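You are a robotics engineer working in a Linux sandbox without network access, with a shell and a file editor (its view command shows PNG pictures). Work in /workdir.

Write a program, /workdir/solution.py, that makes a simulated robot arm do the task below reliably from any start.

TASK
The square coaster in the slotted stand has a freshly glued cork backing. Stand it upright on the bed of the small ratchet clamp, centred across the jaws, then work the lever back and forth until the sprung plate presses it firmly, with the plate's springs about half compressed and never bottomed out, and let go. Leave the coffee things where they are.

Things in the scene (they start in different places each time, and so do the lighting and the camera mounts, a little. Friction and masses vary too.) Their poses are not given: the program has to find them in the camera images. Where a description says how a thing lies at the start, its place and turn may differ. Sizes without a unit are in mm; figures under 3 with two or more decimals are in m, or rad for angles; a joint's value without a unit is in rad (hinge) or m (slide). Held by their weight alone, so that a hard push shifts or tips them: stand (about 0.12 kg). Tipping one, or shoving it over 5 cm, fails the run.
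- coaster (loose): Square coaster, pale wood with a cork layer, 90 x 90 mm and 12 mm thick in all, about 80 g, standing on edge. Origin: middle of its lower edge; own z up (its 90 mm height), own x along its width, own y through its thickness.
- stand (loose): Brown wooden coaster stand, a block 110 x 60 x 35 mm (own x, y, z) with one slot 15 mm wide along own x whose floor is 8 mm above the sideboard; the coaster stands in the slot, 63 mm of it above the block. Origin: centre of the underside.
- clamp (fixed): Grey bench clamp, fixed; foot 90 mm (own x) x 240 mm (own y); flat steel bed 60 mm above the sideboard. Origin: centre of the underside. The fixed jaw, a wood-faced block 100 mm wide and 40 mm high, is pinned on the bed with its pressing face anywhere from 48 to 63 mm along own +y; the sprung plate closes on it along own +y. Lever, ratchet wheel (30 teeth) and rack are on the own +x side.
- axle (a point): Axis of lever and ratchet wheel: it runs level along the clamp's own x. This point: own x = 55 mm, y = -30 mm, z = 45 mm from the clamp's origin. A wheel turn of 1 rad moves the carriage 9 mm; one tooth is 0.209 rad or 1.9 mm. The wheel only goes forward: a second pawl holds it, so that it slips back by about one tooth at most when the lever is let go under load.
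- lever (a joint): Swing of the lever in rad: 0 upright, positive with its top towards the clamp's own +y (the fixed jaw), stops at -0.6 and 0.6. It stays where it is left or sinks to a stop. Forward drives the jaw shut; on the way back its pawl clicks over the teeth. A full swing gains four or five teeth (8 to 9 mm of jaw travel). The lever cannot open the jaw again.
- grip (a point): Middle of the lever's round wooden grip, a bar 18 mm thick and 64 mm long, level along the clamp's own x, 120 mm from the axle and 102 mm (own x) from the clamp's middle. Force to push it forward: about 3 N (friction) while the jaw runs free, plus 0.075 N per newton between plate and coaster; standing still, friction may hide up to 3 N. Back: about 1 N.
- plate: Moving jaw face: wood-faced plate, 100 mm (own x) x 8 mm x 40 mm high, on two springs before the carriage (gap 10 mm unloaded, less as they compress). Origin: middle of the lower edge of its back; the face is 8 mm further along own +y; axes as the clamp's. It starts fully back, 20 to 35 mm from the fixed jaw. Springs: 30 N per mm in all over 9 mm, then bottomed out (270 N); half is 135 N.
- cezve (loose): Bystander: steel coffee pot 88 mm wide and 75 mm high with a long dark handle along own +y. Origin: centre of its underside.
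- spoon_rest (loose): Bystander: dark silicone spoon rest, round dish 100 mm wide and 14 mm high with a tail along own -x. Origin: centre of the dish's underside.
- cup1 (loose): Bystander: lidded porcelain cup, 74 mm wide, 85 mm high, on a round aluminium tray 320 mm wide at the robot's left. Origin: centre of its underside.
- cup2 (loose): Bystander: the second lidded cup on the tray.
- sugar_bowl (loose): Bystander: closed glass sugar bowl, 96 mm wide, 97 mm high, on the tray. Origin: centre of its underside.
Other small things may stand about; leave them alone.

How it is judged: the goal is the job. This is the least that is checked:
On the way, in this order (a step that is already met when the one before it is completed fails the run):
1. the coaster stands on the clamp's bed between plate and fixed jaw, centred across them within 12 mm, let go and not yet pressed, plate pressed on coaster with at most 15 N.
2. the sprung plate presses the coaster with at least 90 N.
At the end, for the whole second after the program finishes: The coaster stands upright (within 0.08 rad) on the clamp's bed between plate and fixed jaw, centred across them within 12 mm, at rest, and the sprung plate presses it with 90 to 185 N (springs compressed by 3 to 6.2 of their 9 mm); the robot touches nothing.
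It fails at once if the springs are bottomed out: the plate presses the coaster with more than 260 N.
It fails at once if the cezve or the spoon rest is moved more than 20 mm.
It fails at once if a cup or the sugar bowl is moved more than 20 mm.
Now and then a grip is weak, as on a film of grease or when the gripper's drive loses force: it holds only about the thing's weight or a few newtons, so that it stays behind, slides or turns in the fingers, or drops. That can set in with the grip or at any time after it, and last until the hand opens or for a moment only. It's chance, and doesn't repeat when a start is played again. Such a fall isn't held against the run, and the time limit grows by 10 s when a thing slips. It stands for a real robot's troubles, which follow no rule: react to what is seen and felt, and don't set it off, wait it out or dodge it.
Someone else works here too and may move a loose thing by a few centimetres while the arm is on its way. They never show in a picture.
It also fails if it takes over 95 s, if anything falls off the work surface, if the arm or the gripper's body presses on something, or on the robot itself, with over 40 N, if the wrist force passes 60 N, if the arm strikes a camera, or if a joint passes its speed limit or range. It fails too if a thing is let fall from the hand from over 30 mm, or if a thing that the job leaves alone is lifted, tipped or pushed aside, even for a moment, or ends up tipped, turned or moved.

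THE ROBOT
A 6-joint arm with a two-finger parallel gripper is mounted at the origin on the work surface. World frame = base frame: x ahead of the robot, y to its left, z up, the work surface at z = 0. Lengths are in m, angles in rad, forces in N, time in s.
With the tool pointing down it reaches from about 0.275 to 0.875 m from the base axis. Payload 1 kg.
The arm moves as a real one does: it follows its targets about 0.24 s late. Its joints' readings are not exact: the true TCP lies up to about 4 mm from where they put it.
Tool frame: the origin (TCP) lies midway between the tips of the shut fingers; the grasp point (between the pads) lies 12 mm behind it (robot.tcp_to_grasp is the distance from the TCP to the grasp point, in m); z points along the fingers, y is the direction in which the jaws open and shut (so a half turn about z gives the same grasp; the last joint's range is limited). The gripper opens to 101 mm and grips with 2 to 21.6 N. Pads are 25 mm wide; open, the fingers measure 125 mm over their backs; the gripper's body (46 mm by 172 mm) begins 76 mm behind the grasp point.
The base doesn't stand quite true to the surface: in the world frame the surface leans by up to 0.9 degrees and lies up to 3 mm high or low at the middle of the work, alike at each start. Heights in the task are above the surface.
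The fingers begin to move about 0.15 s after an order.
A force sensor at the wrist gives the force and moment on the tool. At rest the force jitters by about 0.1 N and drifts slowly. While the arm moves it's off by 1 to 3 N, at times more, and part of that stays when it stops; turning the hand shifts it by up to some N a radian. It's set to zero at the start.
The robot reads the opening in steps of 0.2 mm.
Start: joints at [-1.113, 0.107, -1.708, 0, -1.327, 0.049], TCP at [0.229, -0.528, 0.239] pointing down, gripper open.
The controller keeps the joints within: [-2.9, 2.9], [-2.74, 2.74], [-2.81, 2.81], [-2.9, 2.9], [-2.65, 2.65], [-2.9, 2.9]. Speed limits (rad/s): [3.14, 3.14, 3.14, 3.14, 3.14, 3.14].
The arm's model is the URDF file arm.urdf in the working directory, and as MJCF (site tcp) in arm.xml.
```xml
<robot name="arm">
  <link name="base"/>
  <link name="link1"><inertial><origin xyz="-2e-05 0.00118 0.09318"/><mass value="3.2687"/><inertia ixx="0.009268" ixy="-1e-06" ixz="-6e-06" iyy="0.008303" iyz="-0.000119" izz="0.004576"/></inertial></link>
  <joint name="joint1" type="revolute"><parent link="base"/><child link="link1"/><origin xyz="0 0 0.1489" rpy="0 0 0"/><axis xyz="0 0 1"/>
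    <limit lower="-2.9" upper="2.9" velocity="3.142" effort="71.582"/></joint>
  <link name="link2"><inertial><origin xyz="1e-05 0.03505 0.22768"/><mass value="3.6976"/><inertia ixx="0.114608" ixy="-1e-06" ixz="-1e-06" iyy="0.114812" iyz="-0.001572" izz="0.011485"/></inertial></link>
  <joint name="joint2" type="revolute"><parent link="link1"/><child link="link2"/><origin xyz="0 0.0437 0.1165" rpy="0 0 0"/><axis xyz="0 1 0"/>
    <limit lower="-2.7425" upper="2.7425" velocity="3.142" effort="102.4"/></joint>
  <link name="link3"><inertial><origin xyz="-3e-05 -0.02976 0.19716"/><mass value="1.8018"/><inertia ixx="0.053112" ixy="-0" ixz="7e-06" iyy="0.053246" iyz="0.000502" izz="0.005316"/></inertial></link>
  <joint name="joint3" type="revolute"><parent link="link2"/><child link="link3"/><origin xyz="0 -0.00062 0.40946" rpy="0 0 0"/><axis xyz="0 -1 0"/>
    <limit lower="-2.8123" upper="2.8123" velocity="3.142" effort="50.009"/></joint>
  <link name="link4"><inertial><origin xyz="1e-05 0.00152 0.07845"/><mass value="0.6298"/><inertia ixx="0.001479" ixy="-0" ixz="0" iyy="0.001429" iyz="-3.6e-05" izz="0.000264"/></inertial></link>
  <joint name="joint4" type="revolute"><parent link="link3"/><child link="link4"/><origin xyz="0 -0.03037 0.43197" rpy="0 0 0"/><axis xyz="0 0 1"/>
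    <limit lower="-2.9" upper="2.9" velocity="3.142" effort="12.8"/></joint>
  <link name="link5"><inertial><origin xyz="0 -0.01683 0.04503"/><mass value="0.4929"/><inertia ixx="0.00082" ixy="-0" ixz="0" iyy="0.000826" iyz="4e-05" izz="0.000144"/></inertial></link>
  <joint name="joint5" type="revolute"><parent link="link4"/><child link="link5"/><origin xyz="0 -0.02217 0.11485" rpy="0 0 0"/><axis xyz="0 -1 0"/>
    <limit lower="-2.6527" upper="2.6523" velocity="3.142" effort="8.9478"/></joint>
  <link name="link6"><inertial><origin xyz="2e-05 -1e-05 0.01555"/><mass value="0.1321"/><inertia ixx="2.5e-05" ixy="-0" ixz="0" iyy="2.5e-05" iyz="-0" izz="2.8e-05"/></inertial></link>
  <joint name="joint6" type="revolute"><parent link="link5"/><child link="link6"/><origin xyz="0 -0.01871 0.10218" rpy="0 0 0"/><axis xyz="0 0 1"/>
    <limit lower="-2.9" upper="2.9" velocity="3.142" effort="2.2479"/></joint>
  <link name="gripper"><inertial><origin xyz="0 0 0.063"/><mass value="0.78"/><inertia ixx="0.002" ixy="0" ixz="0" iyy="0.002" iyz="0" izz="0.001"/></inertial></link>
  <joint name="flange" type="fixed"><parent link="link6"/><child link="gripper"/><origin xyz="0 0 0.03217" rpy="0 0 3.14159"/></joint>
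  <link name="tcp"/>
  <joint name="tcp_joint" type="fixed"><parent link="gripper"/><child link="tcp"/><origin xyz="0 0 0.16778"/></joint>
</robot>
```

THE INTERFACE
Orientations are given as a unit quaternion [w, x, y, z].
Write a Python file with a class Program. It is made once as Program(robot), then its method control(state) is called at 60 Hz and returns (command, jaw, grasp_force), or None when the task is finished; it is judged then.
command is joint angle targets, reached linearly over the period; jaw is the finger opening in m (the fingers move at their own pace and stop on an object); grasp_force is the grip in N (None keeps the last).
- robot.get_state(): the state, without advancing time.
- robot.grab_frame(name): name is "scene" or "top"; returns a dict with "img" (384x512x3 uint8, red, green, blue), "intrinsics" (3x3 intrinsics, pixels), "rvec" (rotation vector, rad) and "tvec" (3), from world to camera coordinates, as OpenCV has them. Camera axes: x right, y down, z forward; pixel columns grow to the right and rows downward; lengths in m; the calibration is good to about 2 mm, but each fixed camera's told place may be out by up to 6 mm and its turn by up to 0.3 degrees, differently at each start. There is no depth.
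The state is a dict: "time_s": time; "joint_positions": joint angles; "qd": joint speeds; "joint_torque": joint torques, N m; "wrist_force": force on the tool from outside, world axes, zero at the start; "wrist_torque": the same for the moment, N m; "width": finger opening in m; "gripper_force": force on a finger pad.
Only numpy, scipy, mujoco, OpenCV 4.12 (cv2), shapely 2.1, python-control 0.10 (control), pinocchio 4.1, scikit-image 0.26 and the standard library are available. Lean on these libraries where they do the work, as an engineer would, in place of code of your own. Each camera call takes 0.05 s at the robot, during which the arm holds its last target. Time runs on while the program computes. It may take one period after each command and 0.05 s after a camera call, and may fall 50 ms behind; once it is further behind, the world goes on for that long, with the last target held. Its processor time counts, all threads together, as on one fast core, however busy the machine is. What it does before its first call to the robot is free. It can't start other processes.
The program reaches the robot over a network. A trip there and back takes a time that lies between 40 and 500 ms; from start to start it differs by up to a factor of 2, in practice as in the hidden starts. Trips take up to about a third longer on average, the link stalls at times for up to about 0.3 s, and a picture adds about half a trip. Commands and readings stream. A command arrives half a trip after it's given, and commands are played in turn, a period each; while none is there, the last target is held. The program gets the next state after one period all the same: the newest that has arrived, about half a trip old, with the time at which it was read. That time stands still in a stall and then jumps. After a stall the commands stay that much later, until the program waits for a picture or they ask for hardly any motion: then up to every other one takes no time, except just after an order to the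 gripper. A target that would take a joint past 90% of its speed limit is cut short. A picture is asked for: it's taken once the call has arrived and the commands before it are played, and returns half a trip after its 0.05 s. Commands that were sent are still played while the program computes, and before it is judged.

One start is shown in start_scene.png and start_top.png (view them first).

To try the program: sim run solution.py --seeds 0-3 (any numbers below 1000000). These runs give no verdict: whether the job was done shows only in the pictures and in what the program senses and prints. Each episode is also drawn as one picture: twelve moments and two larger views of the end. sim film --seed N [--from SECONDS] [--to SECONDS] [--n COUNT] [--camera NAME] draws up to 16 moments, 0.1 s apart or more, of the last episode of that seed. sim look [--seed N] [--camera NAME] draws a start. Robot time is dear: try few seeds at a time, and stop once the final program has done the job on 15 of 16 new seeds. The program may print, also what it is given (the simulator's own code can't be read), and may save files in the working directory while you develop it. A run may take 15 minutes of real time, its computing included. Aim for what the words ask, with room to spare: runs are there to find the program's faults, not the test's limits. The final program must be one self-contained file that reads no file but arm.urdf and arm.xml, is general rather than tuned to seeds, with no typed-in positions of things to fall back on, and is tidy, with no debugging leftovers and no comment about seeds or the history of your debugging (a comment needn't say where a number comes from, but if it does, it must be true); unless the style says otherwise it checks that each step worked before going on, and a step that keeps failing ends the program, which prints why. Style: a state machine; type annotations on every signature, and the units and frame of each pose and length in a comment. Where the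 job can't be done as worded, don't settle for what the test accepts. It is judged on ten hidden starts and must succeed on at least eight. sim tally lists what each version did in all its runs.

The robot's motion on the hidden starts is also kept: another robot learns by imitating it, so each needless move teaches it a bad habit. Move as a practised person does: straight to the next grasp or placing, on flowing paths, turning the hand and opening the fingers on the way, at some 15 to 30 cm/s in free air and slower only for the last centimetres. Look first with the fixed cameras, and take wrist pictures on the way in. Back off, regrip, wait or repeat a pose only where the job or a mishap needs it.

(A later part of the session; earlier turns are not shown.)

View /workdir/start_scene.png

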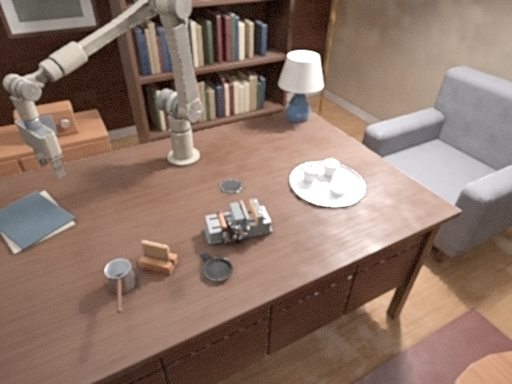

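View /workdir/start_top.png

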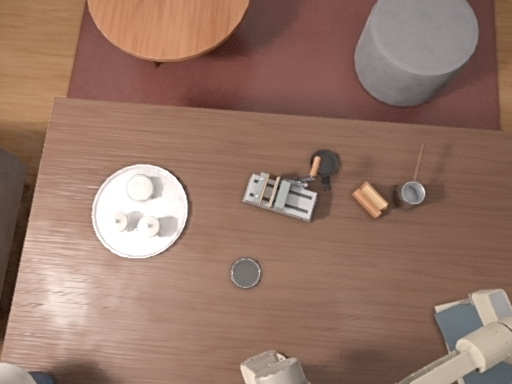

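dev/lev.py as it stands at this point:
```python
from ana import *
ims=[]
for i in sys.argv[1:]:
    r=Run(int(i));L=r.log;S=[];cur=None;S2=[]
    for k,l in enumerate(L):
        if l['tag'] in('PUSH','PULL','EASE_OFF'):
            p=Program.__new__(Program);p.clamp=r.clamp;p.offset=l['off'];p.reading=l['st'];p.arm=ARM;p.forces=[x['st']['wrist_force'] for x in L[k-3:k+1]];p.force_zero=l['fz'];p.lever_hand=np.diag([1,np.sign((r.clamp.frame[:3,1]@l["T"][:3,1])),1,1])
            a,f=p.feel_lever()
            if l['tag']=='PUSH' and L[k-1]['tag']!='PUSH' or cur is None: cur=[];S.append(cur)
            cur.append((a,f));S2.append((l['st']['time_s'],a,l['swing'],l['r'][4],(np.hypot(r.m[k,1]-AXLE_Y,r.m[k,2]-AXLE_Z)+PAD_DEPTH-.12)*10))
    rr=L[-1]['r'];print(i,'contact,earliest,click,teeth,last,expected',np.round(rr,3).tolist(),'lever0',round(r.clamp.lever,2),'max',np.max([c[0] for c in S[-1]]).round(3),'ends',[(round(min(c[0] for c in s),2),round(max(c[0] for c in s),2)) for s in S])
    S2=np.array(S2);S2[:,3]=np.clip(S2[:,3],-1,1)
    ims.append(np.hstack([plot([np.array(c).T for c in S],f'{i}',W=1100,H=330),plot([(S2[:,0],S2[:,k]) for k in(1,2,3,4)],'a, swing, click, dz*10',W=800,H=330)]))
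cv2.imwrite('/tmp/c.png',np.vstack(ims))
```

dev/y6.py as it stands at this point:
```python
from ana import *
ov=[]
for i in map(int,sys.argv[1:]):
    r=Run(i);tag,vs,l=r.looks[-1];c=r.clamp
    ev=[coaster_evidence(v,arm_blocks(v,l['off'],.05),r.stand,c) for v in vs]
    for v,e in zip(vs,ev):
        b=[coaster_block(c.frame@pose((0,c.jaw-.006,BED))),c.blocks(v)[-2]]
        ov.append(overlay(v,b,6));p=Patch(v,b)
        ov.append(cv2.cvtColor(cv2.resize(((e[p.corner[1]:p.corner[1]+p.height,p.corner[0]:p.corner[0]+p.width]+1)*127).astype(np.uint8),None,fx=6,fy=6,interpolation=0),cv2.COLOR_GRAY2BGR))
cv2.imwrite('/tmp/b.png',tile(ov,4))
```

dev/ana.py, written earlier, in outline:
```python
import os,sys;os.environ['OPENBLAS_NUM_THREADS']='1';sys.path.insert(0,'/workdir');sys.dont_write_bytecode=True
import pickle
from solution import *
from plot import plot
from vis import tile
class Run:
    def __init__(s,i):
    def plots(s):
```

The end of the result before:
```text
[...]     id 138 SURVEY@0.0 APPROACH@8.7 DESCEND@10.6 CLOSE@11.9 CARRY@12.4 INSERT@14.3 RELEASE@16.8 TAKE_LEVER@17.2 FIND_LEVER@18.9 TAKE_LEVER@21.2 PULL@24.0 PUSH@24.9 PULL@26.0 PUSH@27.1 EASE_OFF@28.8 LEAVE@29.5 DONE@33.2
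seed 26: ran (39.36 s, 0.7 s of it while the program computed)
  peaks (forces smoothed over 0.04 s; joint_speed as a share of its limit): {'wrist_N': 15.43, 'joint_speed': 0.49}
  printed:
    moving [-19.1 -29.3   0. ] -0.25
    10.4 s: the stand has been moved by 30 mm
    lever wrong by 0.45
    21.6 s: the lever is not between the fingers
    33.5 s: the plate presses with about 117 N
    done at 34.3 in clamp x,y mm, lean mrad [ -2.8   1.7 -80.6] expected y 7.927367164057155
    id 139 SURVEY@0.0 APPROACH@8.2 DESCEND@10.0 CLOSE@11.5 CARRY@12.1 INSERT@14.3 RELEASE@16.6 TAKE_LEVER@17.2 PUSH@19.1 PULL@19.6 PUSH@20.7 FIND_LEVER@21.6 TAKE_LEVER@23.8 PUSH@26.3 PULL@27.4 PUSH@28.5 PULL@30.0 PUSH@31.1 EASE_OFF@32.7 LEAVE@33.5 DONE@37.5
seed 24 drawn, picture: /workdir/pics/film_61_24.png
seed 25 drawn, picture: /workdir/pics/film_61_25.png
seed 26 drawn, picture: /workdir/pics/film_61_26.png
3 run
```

```bash
cd /workdir && python dev/lev.py 137 138 139 133; cd dev; python y6.py 137 138 139; python - <<'E'
from ana import *
a=cv2.imread('/tmp/b.png');ov=[]
for i in (137,138,139):
    r=Run(i);tag,vs,l=r.looks[1]
    for v in vs: ov.append(overlay(v,r.stand.blocks()+hiding(arm_blocks(v,l['off'],.05)),5))
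b=tile(ov,2);H=max(len(a),len(b));p=lambda x:np.pad(x,((0,H-len(x)),(0,0),(0,0)))
cv2.imwrite('/tmp/b.png',np.hstack([p(a),p(b)]))
E
```

View /tmp/b.png

View /tmp/c.png

```text
137 contact,earliest,click,teeth,last,expected [2.309, 2.309, 0.02, 12.0, 0.229, 1.845] lever0 -0.57 max 0.322 ends [(-0.29, 0.51), (-0.43, -0.21), (-0.66, 0.5), (-0.53, 0.5), (-0.53, 0.32)]
138 contact,earliest,click,teeth,last,expected [1.462, 1.462, 0.02, 7.0, 0.439, 1.542] lever0 0.33 max 0.532 ends [(-0.27, 0.32), (-0.55, 0.5), (-0.53, 0.53)]
139 contact,earliest,click,teeth,last,expected [2.283, 2.275, 0.01, 12.0, 0.219, 1.987] lever0 -0.57 max 0.323 ends [(-0.22, 0.52), (-0.43, -0.07), (-0.66, 0.51), (-0.54, 0.5), (-0.54, 0.32)]
133 contact,earliest,click,teeth,last,expected [1.412, 1.412, 0.04, 8.0, 0.249, 1.452] lever0 0.38 max 0.347 ends [(-0.3, 0.36), (-0.55, 0.51), (-0.53, 0.35)]
```

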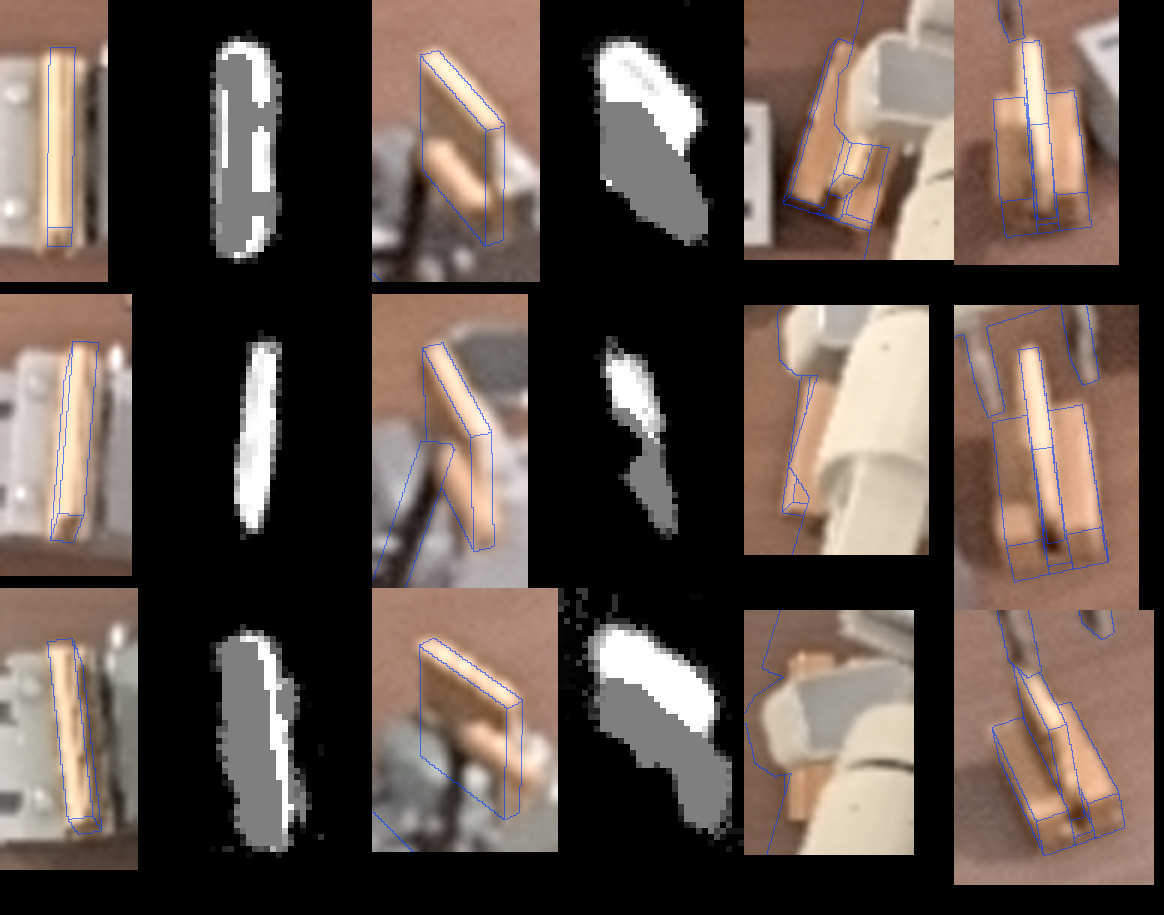

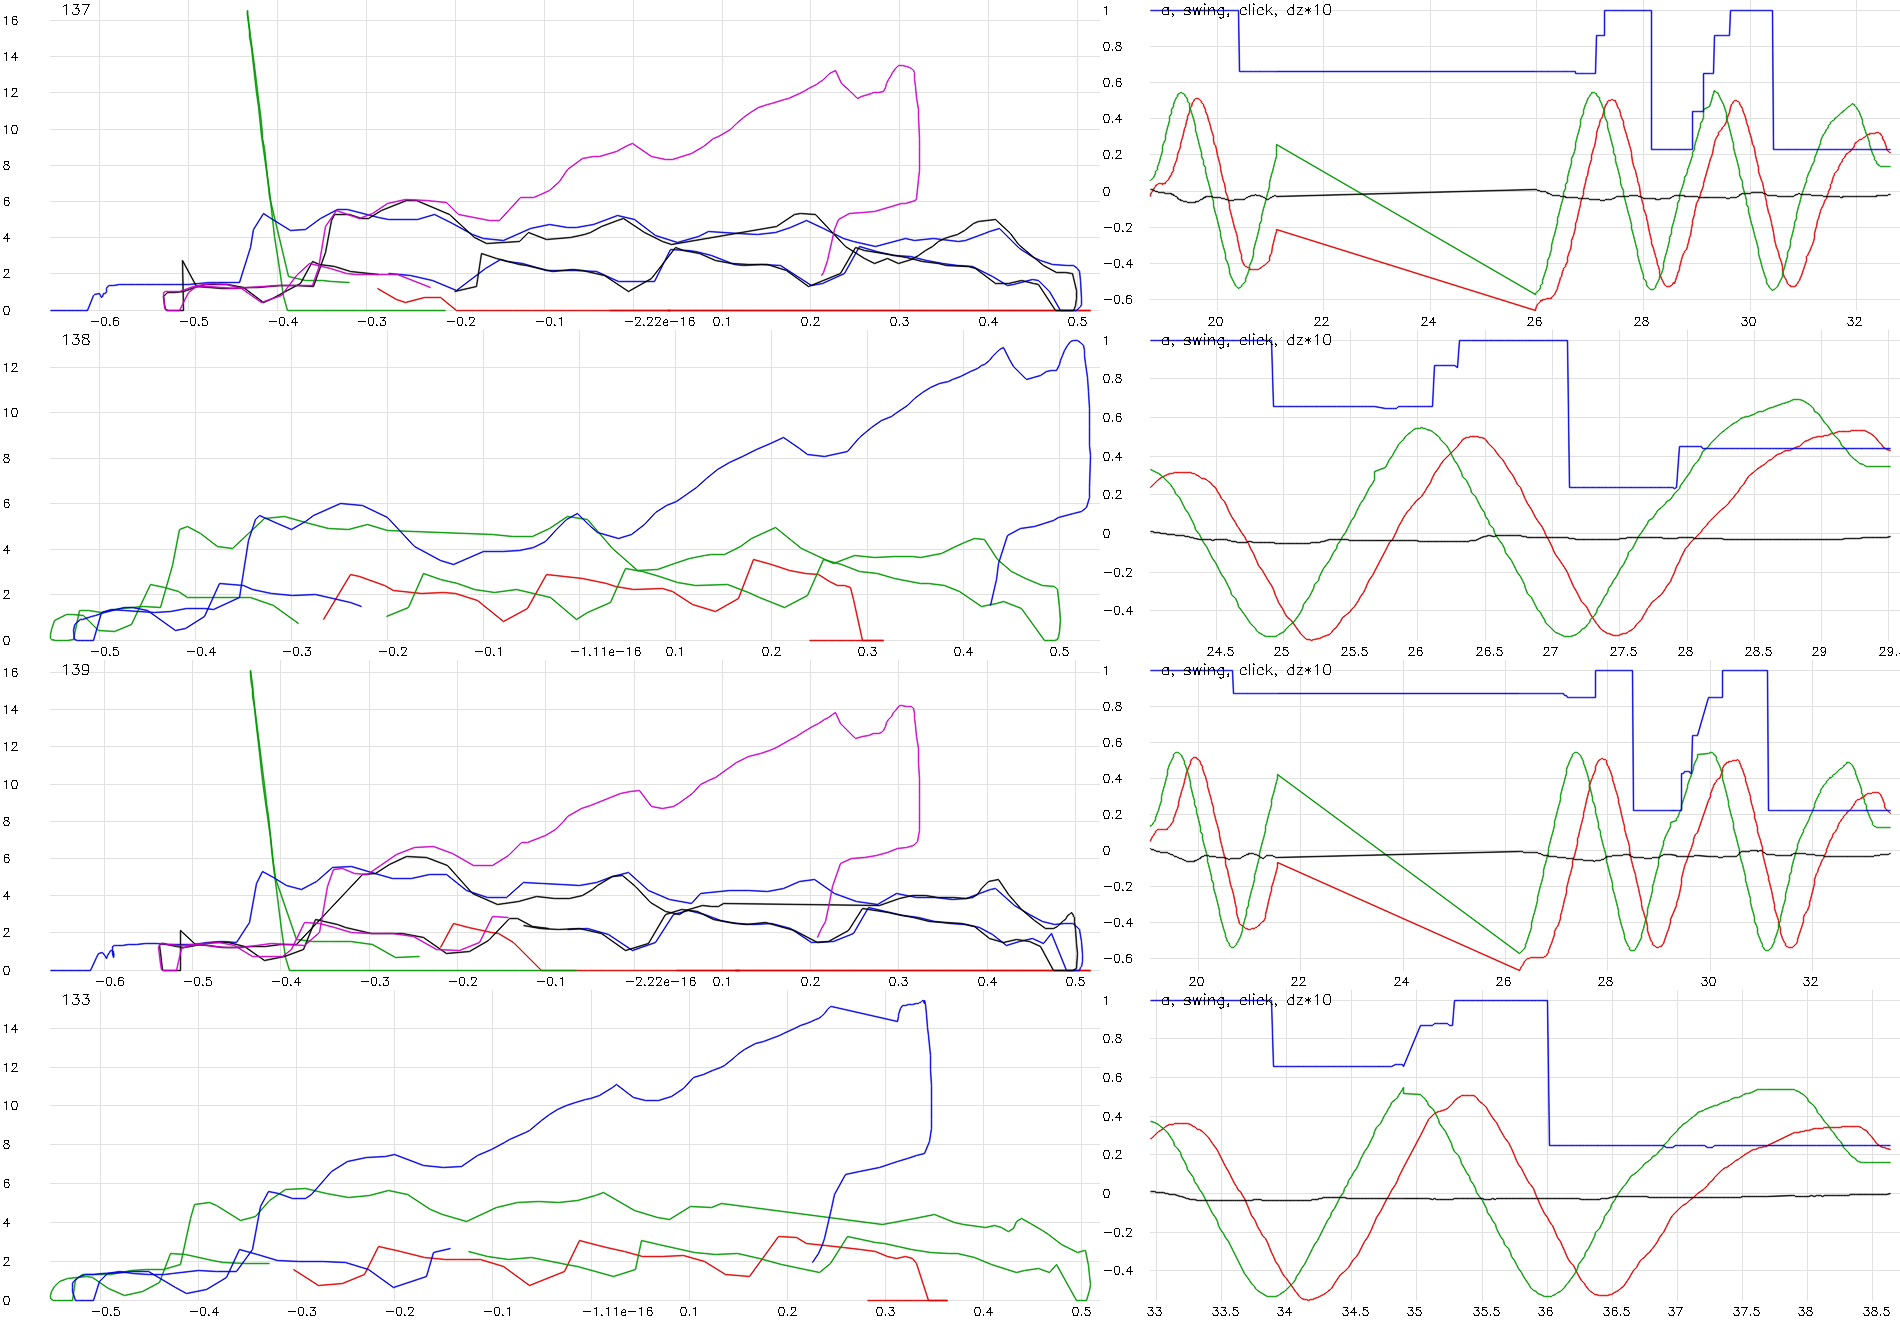

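```bash
cd /workdir/dev && cat > z1.py <<'E'
from ana import *
res=[];ser=[]
for i in (125,126,127,128,129,130,131,132,133,134,135,136,137,138,139):
    r=Run(i);L=r.log;S=[];cur=None
    for k,l in enumerate(L):
        if l['tag'] in('PUSH','PULL','EASE_OFF'):
            p=Program.__new__(Program);p.clamp=r.clamp;p.offset=l['off'];p.reading=l['st'];p.arm=ARM;p.forces=[l['fz']];p.force_zero=l['fz'];p.lever_hand=np.diag([1,np.sign((r.clamp.frame[:3,1]@l["T"][:3,1])),1,1])
            if l['tag']=='PUSH' and L[k-1]['tag']!='PUSH' or cur is None: cur=[];S.append(cur)
            a,f=p.feel_lever();lev=r.clamp.frame[:3,:3]@[0,np.cos(a),-np.sin(a)]
            cur.append((a,f,-(l['st']['wrist_force']-l['fz'])@lev))
    def fw(s):
        s=np.array(s);s=s[s[:s[:,0].argmax()+1,0].argmin():s[:,0].argmax()+1];return s[np.r_[True,np.diff(np.maximum.accumulate(s[:,0]))>1e-4]]
    contact,_,click,teeth,last,_=L[-1]['r'];c=contact-teeth*TOOTH
    last_s=fw(S[-1]);free=[fw(s) for s in S[:-1]];free=[s for s in free if len(s)>25 and s[0,0]<-.3 and s[:,1].max()<7.5 and s[:,1].mean()>2]
    if not free: print(i,'no free');continue
    g=np.arange(max(c+.04,-.28),min(last_s[-1,0]-.02,.42),.005)
    if len(g)<20: print(i,'short');continue
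    out=[]
    for ch in (1,2):
        d=np.interp(g,last_s[:,0],last_s[:,ch])-np.mean([np.interp(g,s[:,0],s[:,ch]) for s in free],0)
        if ch==1: ser.append((g-c,d/.075-270*(g-c)))
        m=np.polyfit(g,d,1);rest=click+TOOTH*np.floor((last_s[-1,0]-click)/TOOTH)-.028
        out+=[m[0],np.polyval(m,rest)/.075]
    res.append(out+[270*(rest-c)]);print(i,'slope,load pad | wrist | by position',np.round(res[-1],1))
res=np.array(res);print(res.mean(0),(res[:,1]-res[:,4]).mean(),(res[:,1]-res[:,4]).std(),(res[:,3]-res[:,4]).mean())
E
python z1.py
```

```text
125 slope,load pad | wrist | by position [ 19.7 170.1  22.2 161.2 173.2]
126 slope,load pad | wrist | by position [ 12.1 134.   15.4 139.1 151.6]
127 slope,load pad | wrist | by position [ 17.5 118.5  16.3 108.4 129.2]
128 slope,load pad | wrist | by position [ 22.8 117.   39.3 107.2 134.6]
129 slope,load pad | wrist | by position [ 20.4 155.   25.5 173.  156.6]
130 slope,load pad | wrist | by position [ 17.6 135.4  19.6 141.9 142.7]
131 slope,load pad | wrist | by position [ 17.1 142.5  16.2 135.3 149.9]
132 slope,load pad | wrist | by position [ 17.1  97.2  17.8  93.6 105.3]
133 slope,load pad | wrist | by position [ 18.8 125.2  16.2 119.5 131. ]
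134 slope,load pad | wrist | by position [ 18.6 113.   20.7 110.2 118.8]
135 slope,load pad | wrist | by position [ 19.5 108.3  21.1 109.7 113. ]
136 slope,load pad | wrist | by position [ 19.9 134.3  15.7 117.2 134.1]
137 slope,load pad | wrist | by position [ 17.6 102.5  21.  109.8 109.6]
138 slope,load pad | wrist | by position [ 16.7 101.7  16.1 105.7 112. ]
139 slope,load pad | wrist | by position [ 18.  111.7  23.3 118.9 114. ]
[ 18.2 124.4  20.4 123.4 131.7] -7.285786598527565 5.01221248724514 -8.333270076836941
```

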